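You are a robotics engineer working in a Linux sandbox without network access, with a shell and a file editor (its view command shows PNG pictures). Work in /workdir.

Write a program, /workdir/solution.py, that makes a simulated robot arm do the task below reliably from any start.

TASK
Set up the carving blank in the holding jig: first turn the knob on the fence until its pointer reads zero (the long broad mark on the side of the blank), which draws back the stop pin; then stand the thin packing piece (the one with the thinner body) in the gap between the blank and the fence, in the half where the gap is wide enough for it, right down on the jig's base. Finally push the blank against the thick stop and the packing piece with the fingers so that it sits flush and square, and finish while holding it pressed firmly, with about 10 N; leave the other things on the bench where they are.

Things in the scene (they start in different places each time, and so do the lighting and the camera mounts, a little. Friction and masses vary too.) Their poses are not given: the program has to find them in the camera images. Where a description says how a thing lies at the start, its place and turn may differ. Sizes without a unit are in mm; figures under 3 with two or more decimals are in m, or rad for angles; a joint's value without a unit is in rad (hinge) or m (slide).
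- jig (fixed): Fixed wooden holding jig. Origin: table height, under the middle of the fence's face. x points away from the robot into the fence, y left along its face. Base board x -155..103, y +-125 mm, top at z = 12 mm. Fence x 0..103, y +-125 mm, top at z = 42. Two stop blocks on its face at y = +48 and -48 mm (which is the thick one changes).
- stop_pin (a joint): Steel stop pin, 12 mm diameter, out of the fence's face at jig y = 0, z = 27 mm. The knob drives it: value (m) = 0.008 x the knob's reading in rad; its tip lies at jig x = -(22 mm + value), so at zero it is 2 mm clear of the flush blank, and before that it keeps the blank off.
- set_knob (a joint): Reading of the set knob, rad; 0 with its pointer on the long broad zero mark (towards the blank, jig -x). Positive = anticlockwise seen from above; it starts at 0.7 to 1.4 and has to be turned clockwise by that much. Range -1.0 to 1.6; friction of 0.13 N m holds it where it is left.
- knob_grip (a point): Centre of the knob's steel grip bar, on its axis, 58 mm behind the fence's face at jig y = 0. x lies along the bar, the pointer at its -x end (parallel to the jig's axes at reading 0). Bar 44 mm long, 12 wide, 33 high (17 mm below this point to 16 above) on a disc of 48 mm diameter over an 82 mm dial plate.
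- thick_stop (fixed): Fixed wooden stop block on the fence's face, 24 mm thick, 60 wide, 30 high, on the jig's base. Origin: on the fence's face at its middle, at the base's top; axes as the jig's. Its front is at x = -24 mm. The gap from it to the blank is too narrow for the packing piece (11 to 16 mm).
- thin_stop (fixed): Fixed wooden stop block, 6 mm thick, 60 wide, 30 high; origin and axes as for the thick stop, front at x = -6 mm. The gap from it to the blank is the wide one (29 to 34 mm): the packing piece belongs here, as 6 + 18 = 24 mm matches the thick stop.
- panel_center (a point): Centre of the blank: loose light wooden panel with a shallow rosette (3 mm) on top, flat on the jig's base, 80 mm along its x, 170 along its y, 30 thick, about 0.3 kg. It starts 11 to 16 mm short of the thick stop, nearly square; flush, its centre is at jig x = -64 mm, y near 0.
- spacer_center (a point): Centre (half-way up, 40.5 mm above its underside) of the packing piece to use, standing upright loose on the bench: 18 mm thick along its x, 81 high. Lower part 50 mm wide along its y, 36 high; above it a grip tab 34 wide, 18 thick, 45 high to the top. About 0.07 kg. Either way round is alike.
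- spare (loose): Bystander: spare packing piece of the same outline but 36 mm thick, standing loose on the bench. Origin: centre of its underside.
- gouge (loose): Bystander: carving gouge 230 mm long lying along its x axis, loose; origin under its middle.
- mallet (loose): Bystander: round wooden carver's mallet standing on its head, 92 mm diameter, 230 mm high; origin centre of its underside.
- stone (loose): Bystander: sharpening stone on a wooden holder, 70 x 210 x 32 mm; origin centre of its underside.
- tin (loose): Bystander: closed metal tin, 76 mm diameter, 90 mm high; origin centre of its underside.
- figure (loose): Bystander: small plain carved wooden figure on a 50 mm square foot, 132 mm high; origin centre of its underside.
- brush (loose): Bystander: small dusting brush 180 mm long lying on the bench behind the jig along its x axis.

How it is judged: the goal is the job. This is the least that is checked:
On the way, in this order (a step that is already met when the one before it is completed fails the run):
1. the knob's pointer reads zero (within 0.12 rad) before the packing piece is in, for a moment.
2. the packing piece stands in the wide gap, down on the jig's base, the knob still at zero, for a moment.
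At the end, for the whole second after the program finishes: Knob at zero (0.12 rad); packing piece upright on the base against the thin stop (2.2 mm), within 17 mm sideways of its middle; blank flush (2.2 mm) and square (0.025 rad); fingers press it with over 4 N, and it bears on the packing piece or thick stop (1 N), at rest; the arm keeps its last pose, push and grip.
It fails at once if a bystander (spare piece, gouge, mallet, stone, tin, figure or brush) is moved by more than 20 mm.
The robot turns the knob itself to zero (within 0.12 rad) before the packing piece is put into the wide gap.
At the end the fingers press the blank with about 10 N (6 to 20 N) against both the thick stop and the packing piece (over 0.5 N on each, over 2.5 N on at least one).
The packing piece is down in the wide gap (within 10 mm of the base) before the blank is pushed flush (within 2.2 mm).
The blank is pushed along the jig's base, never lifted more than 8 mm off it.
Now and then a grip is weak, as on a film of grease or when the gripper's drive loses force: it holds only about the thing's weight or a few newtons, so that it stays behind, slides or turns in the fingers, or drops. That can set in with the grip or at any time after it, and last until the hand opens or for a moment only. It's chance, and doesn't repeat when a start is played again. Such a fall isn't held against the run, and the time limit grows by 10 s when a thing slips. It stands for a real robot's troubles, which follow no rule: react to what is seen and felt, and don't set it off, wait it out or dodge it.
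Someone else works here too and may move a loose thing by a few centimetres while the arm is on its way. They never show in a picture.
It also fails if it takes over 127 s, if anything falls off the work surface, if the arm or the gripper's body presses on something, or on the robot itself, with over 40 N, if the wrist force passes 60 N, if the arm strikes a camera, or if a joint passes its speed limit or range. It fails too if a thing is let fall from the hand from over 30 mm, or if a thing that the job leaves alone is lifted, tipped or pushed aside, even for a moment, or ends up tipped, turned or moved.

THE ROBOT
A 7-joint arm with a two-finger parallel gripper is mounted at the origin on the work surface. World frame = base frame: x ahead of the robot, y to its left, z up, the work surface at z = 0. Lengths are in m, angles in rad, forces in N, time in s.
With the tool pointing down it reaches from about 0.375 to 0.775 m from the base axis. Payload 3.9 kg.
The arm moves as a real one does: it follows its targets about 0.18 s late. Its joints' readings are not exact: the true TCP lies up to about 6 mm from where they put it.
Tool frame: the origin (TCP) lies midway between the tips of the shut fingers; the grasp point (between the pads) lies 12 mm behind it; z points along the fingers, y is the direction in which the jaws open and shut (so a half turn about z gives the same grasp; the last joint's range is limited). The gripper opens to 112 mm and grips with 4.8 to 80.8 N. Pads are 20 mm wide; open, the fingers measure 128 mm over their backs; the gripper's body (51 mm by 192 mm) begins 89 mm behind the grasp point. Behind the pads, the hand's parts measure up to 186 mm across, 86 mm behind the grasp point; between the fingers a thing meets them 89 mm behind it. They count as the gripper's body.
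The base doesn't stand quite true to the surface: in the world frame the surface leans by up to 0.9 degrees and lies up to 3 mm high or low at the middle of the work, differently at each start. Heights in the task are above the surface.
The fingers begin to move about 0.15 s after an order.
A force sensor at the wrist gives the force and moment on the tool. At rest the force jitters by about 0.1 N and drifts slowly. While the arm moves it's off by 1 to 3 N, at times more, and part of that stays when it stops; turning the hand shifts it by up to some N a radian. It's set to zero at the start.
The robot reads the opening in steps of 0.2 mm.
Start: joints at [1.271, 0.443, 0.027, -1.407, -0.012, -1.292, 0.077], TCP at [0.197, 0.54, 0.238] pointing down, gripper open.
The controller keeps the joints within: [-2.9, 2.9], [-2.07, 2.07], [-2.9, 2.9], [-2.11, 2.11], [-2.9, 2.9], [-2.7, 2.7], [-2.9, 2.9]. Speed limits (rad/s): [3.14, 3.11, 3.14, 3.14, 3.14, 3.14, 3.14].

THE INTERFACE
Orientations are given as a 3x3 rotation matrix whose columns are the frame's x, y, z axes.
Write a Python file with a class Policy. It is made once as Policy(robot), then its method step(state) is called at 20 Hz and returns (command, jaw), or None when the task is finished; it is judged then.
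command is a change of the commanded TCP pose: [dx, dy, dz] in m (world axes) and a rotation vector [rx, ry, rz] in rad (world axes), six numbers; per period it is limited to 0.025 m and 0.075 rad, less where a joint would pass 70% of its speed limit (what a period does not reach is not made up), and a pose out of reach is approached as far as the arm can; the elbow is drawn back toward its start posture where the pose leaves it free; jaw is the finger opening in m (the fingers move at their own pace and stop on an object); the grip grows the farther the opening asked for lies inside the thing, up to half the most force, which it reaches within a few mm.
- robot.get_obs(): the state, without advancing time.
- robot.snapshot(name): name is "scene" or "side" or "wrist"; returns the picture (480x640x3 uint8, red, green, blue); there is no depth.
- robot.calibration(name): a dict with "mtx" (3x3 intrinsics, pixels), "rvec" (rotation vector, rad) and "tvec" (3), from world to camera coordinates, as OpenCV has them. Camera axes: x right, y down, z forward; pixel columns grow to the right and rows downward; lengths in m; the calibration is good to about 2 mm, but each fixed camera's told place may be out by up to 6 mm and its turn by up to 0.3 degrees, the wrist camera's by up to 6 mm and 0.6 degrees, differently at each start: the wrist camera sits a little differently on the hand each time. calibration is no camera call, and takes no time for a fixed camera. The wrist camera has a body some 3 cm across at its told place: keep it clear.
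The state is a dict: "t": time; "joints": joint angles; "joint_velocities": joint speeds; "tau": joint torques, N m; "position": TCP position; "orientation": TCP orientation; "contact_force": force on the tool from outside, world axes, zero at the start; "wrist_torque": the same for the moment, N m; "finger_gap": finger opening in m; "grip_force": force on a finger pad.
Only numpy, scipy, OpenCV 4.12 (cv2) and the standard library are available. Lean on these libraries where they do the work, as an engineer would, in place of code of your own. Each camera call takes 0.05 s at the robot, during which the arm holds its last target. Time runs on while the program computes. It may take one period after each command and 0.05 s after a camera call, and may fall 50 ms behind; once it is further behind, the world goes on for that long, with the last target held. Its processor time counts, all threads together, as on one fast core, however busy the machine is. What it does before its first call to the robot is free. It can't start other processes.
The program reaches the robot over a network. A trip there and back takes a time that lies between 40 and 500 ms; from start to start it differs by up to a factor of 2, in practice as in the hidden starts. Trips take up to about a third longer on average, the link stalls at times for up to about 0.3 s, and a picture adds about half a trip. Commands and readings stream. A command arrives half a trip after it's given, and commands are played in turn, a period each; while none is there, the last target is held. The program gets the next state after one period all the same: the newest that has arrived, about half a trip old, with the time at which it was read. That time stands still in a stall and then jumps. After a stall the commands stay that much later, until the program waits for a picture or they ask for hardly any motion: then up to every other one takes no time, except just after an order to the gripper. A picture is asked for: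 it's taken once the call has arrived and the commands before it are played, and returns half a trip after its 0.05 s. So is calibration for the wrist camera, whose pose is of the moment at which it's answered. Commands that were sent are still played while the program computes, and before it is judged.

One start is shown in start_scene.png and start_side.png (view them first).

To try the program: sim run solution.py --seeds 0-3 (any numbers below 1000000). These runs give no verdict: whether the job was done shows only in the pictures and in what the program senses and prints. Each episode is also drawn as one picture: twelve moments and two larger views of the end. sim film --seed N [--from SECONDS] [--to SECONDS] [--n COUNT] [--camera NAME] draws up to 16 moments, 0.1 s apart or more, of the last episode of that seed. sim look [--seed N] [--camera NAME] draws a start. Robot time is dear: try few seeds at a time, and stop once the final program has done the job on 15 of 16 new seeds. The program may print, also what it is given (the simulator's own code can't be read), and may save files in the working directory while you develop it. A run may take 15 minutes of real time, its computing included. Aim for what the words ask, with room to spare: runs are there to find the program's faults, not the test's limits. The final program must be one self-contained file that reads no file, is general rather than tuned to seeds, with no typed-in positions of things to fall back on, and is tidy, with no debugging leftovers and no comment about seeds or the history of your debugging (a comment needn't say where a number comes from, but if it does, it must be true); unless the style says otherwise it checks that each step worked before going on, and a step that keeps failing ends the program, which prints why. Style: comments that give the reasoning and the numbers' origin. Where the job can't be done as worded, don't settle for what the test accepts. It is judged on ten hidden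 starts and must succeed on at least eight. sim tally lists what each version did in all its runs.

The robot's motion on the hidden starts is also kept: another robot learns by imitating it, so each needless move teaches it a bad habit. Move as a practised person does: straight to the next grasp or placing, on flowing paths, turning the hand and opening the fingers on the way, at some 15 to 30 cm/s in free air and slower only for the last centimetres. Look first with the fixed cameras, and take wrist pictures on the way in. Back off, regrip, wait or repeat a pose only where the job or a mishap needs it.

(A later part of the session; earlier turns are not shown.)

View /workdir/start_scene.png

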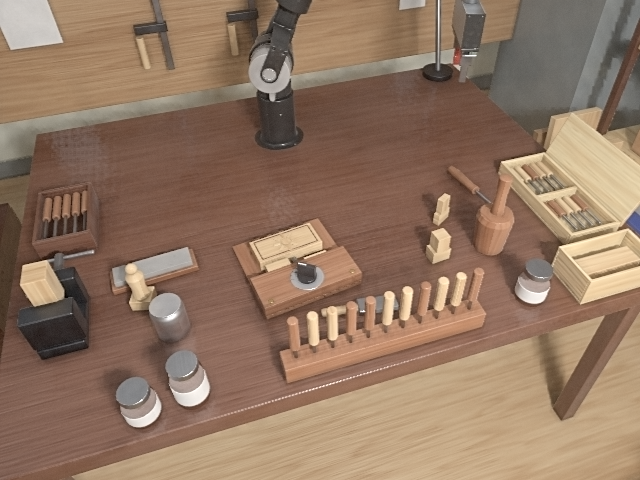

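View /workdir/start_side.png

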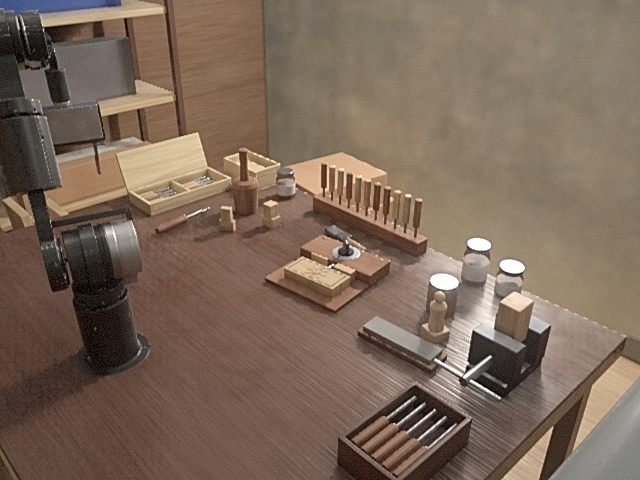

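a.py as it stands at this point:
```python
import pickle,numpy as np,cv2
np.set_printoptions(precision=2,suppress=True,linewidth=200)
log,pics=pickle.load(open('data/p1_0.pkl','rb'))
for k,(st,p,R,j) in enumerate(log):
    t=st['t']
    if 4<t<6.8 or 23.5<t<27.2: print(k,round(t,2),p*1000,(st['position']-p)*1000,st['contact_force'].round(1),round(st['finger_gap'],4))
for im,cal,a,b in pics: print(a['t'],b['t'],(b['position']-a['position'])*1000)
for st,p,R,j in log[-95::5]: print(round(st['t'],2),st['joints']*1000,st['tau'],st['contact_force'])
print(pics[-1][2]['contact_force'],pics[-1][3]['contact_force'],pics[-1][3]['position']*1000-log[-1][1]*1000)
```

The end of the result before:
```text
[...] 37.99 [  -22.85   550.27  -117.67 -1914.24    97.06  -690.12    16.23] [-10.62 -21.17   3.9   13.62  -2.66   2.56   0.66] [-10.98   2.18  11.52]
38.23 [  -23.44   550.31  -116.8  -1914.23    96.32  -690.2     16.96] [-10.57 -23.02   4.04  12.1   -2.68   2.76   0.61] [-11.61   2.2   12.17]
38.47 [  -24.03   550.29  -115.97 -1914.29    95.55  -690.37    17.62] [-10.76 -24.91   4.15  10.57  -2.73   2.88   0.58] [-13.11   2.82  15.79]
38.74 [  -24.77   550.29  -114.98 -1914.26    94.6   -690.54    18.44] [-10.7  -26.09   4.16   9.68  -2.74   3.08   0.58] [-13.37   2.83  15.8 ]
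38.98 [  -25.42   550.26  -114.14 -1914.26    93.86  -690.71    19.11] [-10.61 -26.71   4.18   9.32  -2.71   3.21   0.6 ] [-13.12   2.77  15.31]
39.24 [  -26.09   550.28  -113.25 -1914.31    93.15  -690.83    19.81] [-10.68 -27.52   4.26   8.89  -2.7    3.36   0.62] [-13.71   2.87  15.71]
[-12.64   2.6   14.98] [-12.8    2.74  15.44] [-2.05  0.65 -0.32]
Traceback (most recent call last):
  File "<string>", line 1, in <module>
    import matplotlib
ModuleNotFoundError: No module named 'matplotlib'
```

```bash
cd /workdir; cat > a.py <<'E'
import pickle,numpy as np,cv2
log,pics=pickle.load(open('data/p1_0.pkl','rb'))
def crop(i,x,y,w=150,h=150,f=4): return cv2.resize(pics[i][0][y:y+h,x:x+w],None,fx=f,fy=f,interpolation=cv2.INTER_CUBIC)
A=np.hstack([crop(1,265,155),crop(2,260,165),crop(3,145,100)])
B=np.hstack([crop(0,140,255),crop(0,420,255),crop(6,270,260)])
cv2.imwrite('v.png',np.vstack([A,B])[...,::-1])
E
python3 a.py
```

View /workdir/v.png

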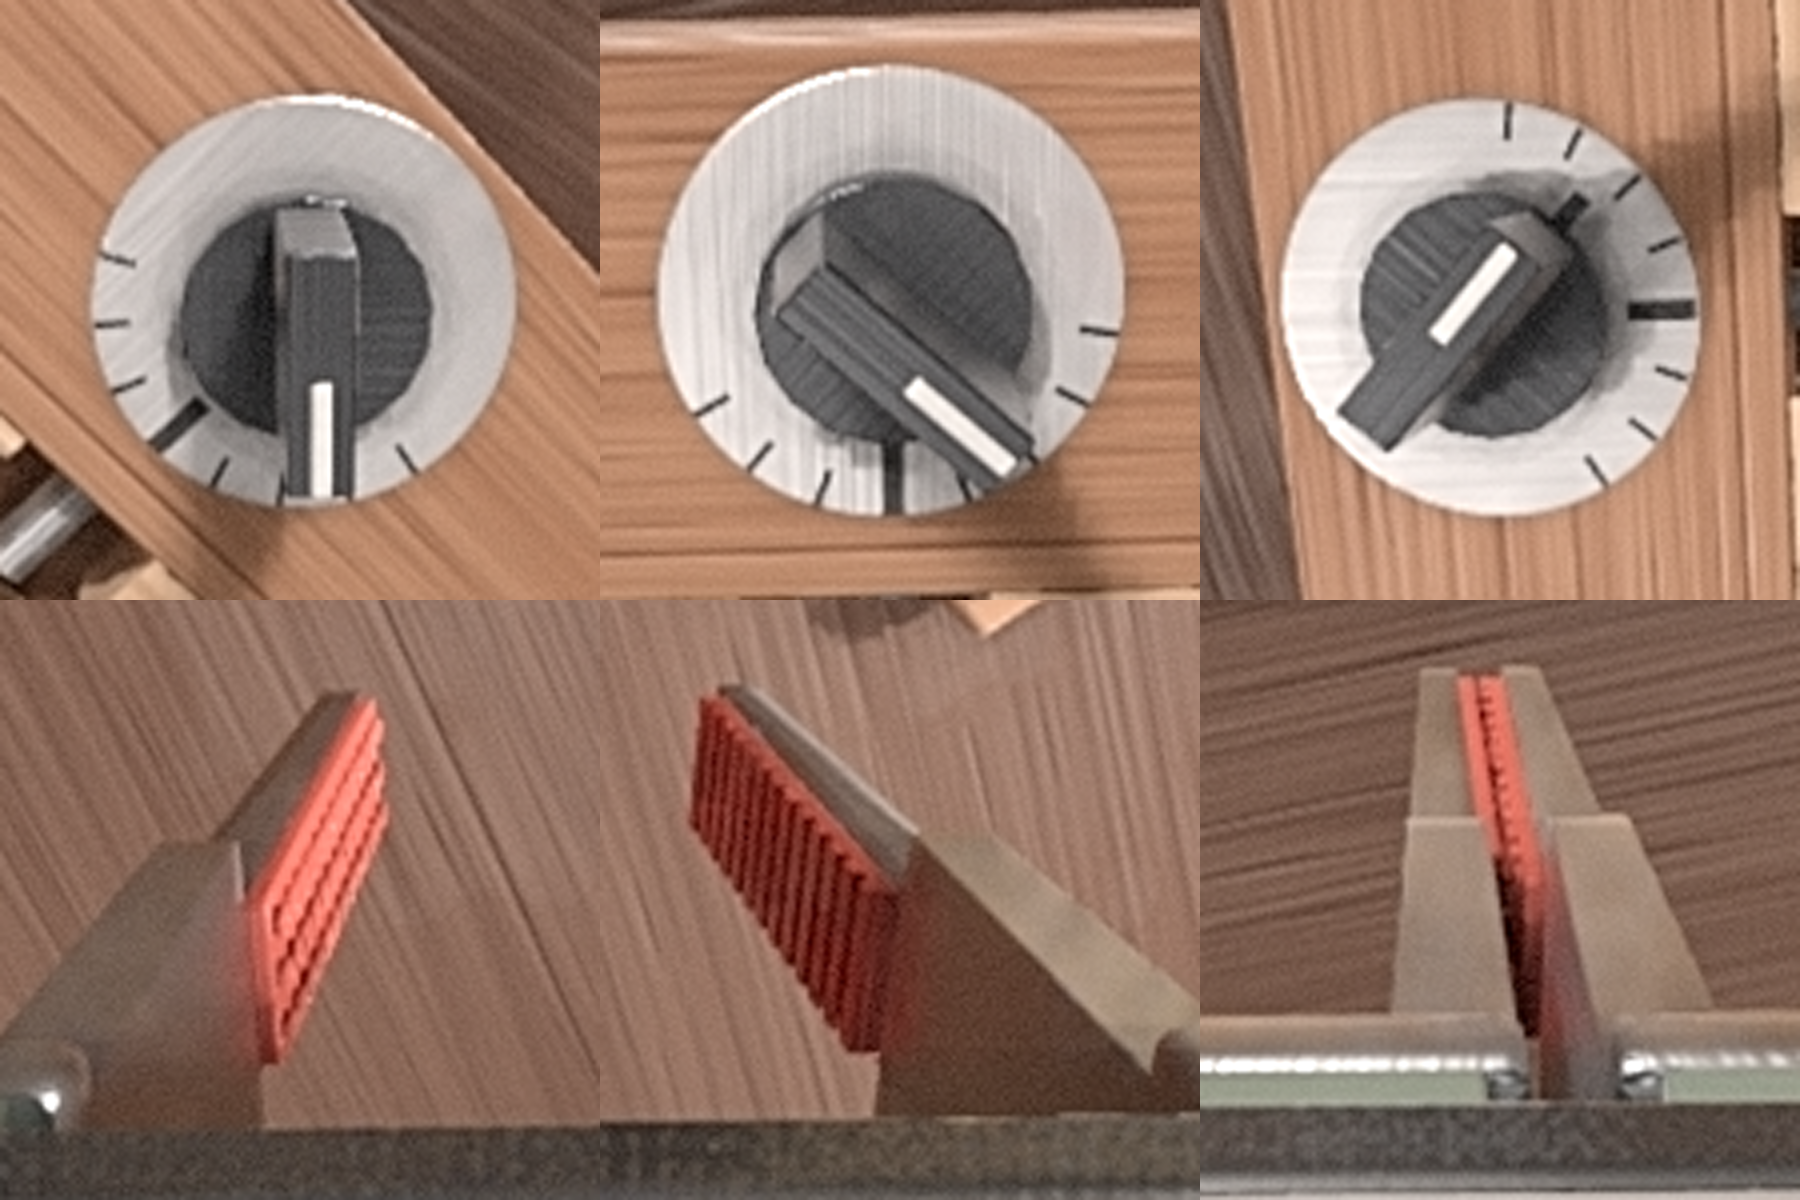

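```bash
cd /workdir; cat > vis.py <<'E'
import itertools

import cv2
import numpy as np
from scipy.spatial.transform import Rotation

MM = 1e-3
UP = np.array([0.0, 0.0, 1.0])


# ---------------------------------------------------------------- poses (4x4 matrices)

def pose(position=(0, 0, 0), rotvec=(0, 0, 0)):
    T = np.eye(4)
    T[:3, :3] = cv2.Rodrigues(np.array(rotvec, float))[0]
    T[:3, 3] = position
    return T


def planar(x, y, yaw, z=0.0):
    return pose((x, y, z), (0, 0, yaw))


def apply(T, points):
    return np.asarray(points) @ T[:3, :3].T + T[:3, 3]


def yaw_of(T):
    return np.arctan2(T[1, 0], T[0, 0])


def wrap(angle, period=2 * np.pi):
    return (angle + period / 2) % period - period / 2


inv = np.linalg.inv


# ---------------------------------------------------------------- shapes

class Shape:
    """Boxes ((x0, x1), (y0, y1), (z0, z1)) and flat outlines drawn on top of them, in mm.

    Kept as points along the edges, each with its direction and the normals of the two faces
    that meet there, which tell whether the edge faces a camera.
    """

    def __init__(self, boxes=(), outlines=(), spacing=4.0):
        self.boxes = np.array(boxes, float).reshape(-1, 3, 2) * MM
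        rows, axes = [], np.eye(3)

        def add_edge(a, b, normal_a, normal_b, others=()):
            length = np.linalg.norm(b - a)
            count = max(1, round(length / (spacing * MM)))
            for share in (np.arange(count) + 0.5) / count:
                p = a + share * (b - a)
                # Where two boxes join there is no edge to be seen.
                if not any(np.all((p > o[:, 0] - 1e-5) & (p < o[:, 1] + 1e-5)) for o in others):
                    rows.append([p, (b - a) / length, normal_a, normal_b])

        for n, box in enumerate(self.boxes):
            others = np.delete(self.boxes, n, axis=0)
            for k, side_i, side_j in itertools.product(range(3), (0, 1), (0, 1)):
                i, j = (k + 1) % 3, (k + 2) % 3
                base = axes[i] * box[i, side_i] + axes[j] * box[j, side_j]
                add_edge(base + axes[k] * box[k, 0], base + axes[k] * box[k, 1],
                         axes[i] * (2 * side_i - 1), axes[j] * (2 * side_j - 1), others)
        for outline in outlines:
            corners = np.array(outline, float) * MM
            for a, b in zip(corners, np.roll(corners, -1, axis=0)):
                add_edge(a, b, UP, UP)
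        self.points, self.along, self.normal_a, self.normal_b = np.array(rows).transpose(1, 0, 2)

    def hides(self, eye, points):
        """Which points lie behind one of the boxes, seen from eye (all in the shape's frame)."""
        ray = (points - eye + 1e-9)[:, None, :, None]
        shrunk = self.boxes + np.array([0.2, -0.2]) * MM    # so that a box spares its own edges
        t = (shrunk - eye[:, None]) / ray
        enter = np.minimum(t[..., 0], t[..., 1]).max(axis=2)
        leave = np.maximum(t[..., 0], t[..., 1]).min(axis=2)
        return ((enter < leave) & (enter < 1) & (leave > 0)).any(axis=1)


def rectangle(x0, x1, y0, y1, z):
    return [(x0, y0, z), (x1, y0, z), (x1, y1, z), (x0, y1, z)]


def circle(x, y, z, radius, corners):
    angles = np.linspace(0, 2 * np.pi, corners, endpoint=False)
    radius /= np.cos(np.pi / corners)       # puts the middles of the sides on the circle
    return [(x + radius * np.cos(a), y + radius * np.sin(a), z) for a in angles]


# ---------------------------------------------------------------- fitting shapes to a picture

class View:
    """A picture with its camera. A 'model' is a list of (shape, pose) pairs."""

    def __init__(self, image, intrinsics, camera_pose, occluders=()):
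        self.image = image.astype(np.float32)
        self.intrinsics, self.camera_pose = intrinsics, camera_pose
        self.to_camera = inv(camera_pose)
        self.eye = camera_pose[:3, 3]
        self.occluders = list(occluders)

    def project(self, points):
        p = apply(self.to_camera, points) @ self.intrinsics.T
        return p[..., :2] / p[..., 2:]

    def colours(self, pixels):
        pixels = pixels.astype(np.float32)
        return cv2.remap(self.image, pixels[..., 0], pixels[..., 1], cv2.INTER_LINEAR,
                         borderMode=cv2.BORDER_REPLICATE)

    def sees(self, points, model=()):
        pixels = self.project(points)
        seen = np.all((pixels > 4) & (pixels < np.array(self.image.shape[1::-1]) - 5), axis=1)
        for shape, T in list(model) + self.occluders:
            back = inv(T)
            seen &= ~shape.hides(apply(back, self.eye), apply(back, points))
        return seen

    def edges(self, model, outline_only=False):
        """The model's visible edge points: which they are, their pixels, their outward normals."""
        columns = []
        for shape, T in model:
            to_eye = apply(inv(T), self.eye) - shape.points
            a = (shape.normal_a * to_eye).sum(axis=1) > 0
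            b = (shape.normal_b * to_eye).sum(axis=1) > 0
            columns.append((a ^ b if outline_only else a | b, apply(T, shape.points),
                            shape.along @ T[:3, :3].T,
                            np.where(a[:, None], shape.normal_a, shape.normal_b) @ T[:3, :3].T,
                            np.where(a[:, None], shape.normal_b, shape.normal_a) @ T[:3, :3].T))
        facing, points, along, _, outward = map(np.concatenate, zip(*columns))
        chosen = np.flatnonzero(facing)
        chosen = chosen[self.sees(points[chosen], model)]
        pixels = self.project(points[chosen])
        tangent = self.project(points[chosen] + MM * along[chosen]) - pixels
        normal = tangent[:, ::-1] * (1, -1) / (np.linalg.norm(tangent, axis=1)[:, None] + 1e-9)
        out = self.project(points[chosen] + MM * outward[chosen]) - pixels
        normal[(normal * out).sum(axis=1) < 0] *= -1
        return chosen, pixels, normal

    def contrast(self, pixels, normal, reach, signed):
        """Edge strength at -reach..reach pixels along each normal (signed: brighter inside)."""
        across = np.arange(-reach - 2, reach + 3)[None, :, None] * normal[:, None]
        tangent = (normal[:, ::-1] * (1, -1))[:, None]
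        line = sum(self.colours(pixels[:, None] + across + k * tangent) for k in (-1.5, 0, 1.5)) / 3
        # Two pixels on each side: a step counts in full, the wood's thin grain lines hardly.
        step = (line[:, :-4] + line[:, 1:-3] - line[:, 3:-1] - line[:, 4:]) / 2
        if signed:
            return np.maximum(step, 0)
        return np.sqrt((step ** 2).mean(axis=2))

    def linearise(self, build, x, signed):
        """Visible edges of build(x), and how far each moves along its normal per unit of x."""
        chosen, pixels, normal = self.edges(build(x), signed)
        slopes = []
        for dx in np.eye(len(x)) * 1e-4:
            moved = np.concatenate([apply(T, shape.points) for shape, T in build(x + dx)])[chosen]
            slopes.append(((self.project(moved) - pixels) * normal).sum(axis=1) / 1e-4)
        return pixels, normal, np.array(slopes).T

    def search(self, build, x, grids, signed=False):
        """Best of x + (every combination of the offsets in grids), and its edge score (0..1)."""
        pixels, normal, slopes = self.linearise(build, x, signed)
        if len(pixels) < MIN_POINTS:
            return x, 0.0
        offsets = np.stack(np.meshgrid(*grids), axis=-1).reshape(-1, len(x))
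        shifts = np.rint(offsets @ slopes.T).astype(int)
        reach = np.abs(shifts).max()
        strength = np.tanh(self.contrast(pixels, normal, reach, signed) / CLEAR_EDGE)
        scores = strength[np.arange(len(pixels)), shifts + reach].mean(axis=1)
        return x + offsets[scores.argmax()], scores.max()

    def fit(self, build, x, sigma, reaches=(5, 3, 2), signed=False):
        """Pull the edges of build(x) onto the picture's; sigma says how far from 0 x may be.

        Returns x and the share of the model's visible edges that were found within a pixel.
        """
        x, prior = np.array(x, float), np.diag(1 / np.array(sigma, float))
        for reach in reaches:
            pixels, normal, slopes = self.linearise(build, x, signed)
            if len(pixels) < MIN_POINTS:
                return x, 0.0
            strength = self.contrast(pixels, normal, reach + 1, signed)
            left, middle, right = strength[:, :-2], strength[:, 1:-1], strength[:, 2:]
            nearness = np.exp(-0.5 * (np.arange(-reach, reach + 1) / reach) ** 2)
            peaks = np.where((middle >= left) & (middle > right), middle, 0)
            best = np.arange(len(pixels)), (peaks * nearness).argmax(axis=1)
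            bend = np.minimum(left[best] - 2 * middle[best] + right[best], -1e-3)
            miss = best[1] - reach + np.clip((left[best] - right[best]) / (2 * bend), -0.5, 0.5)
            trust = np.tanh(peaks[best] / CLEAR_EDGE)
            dx = np.zeros(len(x))
            for scale in np.geomspace(reach, reach / 4, 5):     # least squares, Cauchy weights
                weight = trust / np.hypot(1, (miss - slopes @ dx) / scale)
                dx = np.linalg.lstsq(np.vstack([slopes * weight[:, None], prior]),
                                     np.r_[miss * weight, -prior @ x], rcond=None)[0]
            x += dx
        self.miss = (pixels, miss - slopes @ dx, trust)
        return x, np.mean((np.abs(miss - slopes @ dx) < 1) & (peaks[best] > CLEAR_EDGE / 3))


CLEAR_EDGE = 25.0
MIN_POINTS = 12
E
cat > dev.py <<'E'
import pickle,numpy as np,cv2
np.set_printoptions(precision=2,suppress=True,linewidth=200)
def campose(k):
    T=np.eye(4);T[:3,:3]=cv2.Rodrigues(k['rvec'])[0];T[:3,3]=k['tvec'];return np.linalg.inv(T)
def tool(st):
    T=np.eye(4);T[:3,:3]=st['orientation'];T[:3,3]=st['position'];return T
def draw(im,view,model,f=2,oo=False,col=(0,255,0)):
    if im.shape[1]==640: im=cv2.resize(im,None,fx=f,fy=f,interpolation=cv2.INTER_CUBIC)
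    _,px,n=view.edges(model,oo)
    for p in px: cv2.circle(im,tuple(np.rint(((p+.5)*f-.5)*16).astype(int)),16,col,-1,cv2.LINE_AA,4)
    return im
def grid(L,n):
    L=list(L)
    while len(L)%n: L.append(L[0]*0)
    return np.vstack([np.hstack(L[i:i+n]) for i in range(0,len(L),n)])[...,::-1]
E
cat > a.py <<'E'
from dev import *; from vis import *
log,pics=pickle.load(open('data/p1_0.pkl','rb'))
mount=inv(tool(pics[0][3]))@campose(pics[0][1])
JB=Shape([((-155,103),(-125,125),(0,12)),((0,103),(-125,125),(12,42))],spacing=6)
ST=Shape([((-24,0),(-78,-18),(12,42)),((-6,0),(18,78),(12,42))])
DIAL=Shape([],[circle(58,0,44,41,48)],6)
BL=Shape([((-40,40),(-85,85),(0,30))],spacing=5)
KN=Shape([((-22,22),(-6,6),(0,33))],[rectangle(-21,-1,-2,2,33)],3)
def hand(T,g):
    h=g*500
    return [(Shape([((-12,12),(s*h-1,s*h+10) if s>0 else (-h-10,-h+1),(-45,1)) for s in(1,-1)]+[((-16,16),(h-1,h+18) if s>0 else (-h-18,-h+1),(-100,-33)) for s in(1,-1)]+[((-28,28),(-100,100),(-150,-96))],spacing=100),T)]
j=np.radians(-12.3);J0=planar(.6253,-.1258,j)@pose((-.058,0,0))
out=[]
for i in (1,2,3,4,6,7):
    im,cal,st,st2=pics[i];T=tool(st);v=View(im,cal['mtx'],T@mount,hand(T,st['finger_gap']))
    def build(x):
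        J=J0@pose(x[:3],x[3:6]);return [(JB,J),(ST,J),(DIAL,J),(BL,J@planar(-.078+x[6],x[7],x[8],.012))]
    g=np.arange(-14,15)*MM
    x,s=v.search(lambda x:build(np.r_[x,np.zeros(6)]),np.zeros(3),[g,g,np.arange(-9,10,3)*MM])
    x,q=v.fit(build,np.r_[x,np.zeros(6)],[.02,.02,.02,.02,.02,.1,.01,.01,.1],(6,4,3,2,2))
    print(i,s,q,x*1000,np.median(np.abs(v.miss[1])))
    out.append(draw(im,v,build(x)+[(KN,build(x)[0][1]@planar(.058,0,.85,.05))],1.5))
cv2.imwrite('v.png',grid(out,2))
E
python3 a.py
```

View /workdir/v.png

```text
1 0.7010242 0.8785046728971962 [10.13  0.05  5.7   8.87  3.55 22.88 -0.44  4.1  19.54] 0.25030335323537867
2 0.7246916 0.9440298507462687 [ 7.94  1.7   3.1  16.31 -1.21 22.12  0.    0.    0.  ] 0.2592188961151298
3 0.7330594 0.8722109533468559 [ 12.6    5.19   6.38  13.22 -16.99  21.62  -0.44   4.17  11.38] 0.187969553436825
4 0.7190842 0.8719211822660099 [11.65 -0.24  4.71  1.    4.53 22.76 -0.16  3.89 13.97] 0.32674876789431884
6 0.6526705 0.8661800486618005 [ 9.3   1.26  5.88 21.2  -2.73 20.86 -0.48  4.28 12.52] 0.24374996077996394
7 0.46827653 0.7901785714285714 [ 9.24  1.43  5.28 19.69 -2.78 23.13 -0.58  4.3   9.34] 0.19797568596408488
```

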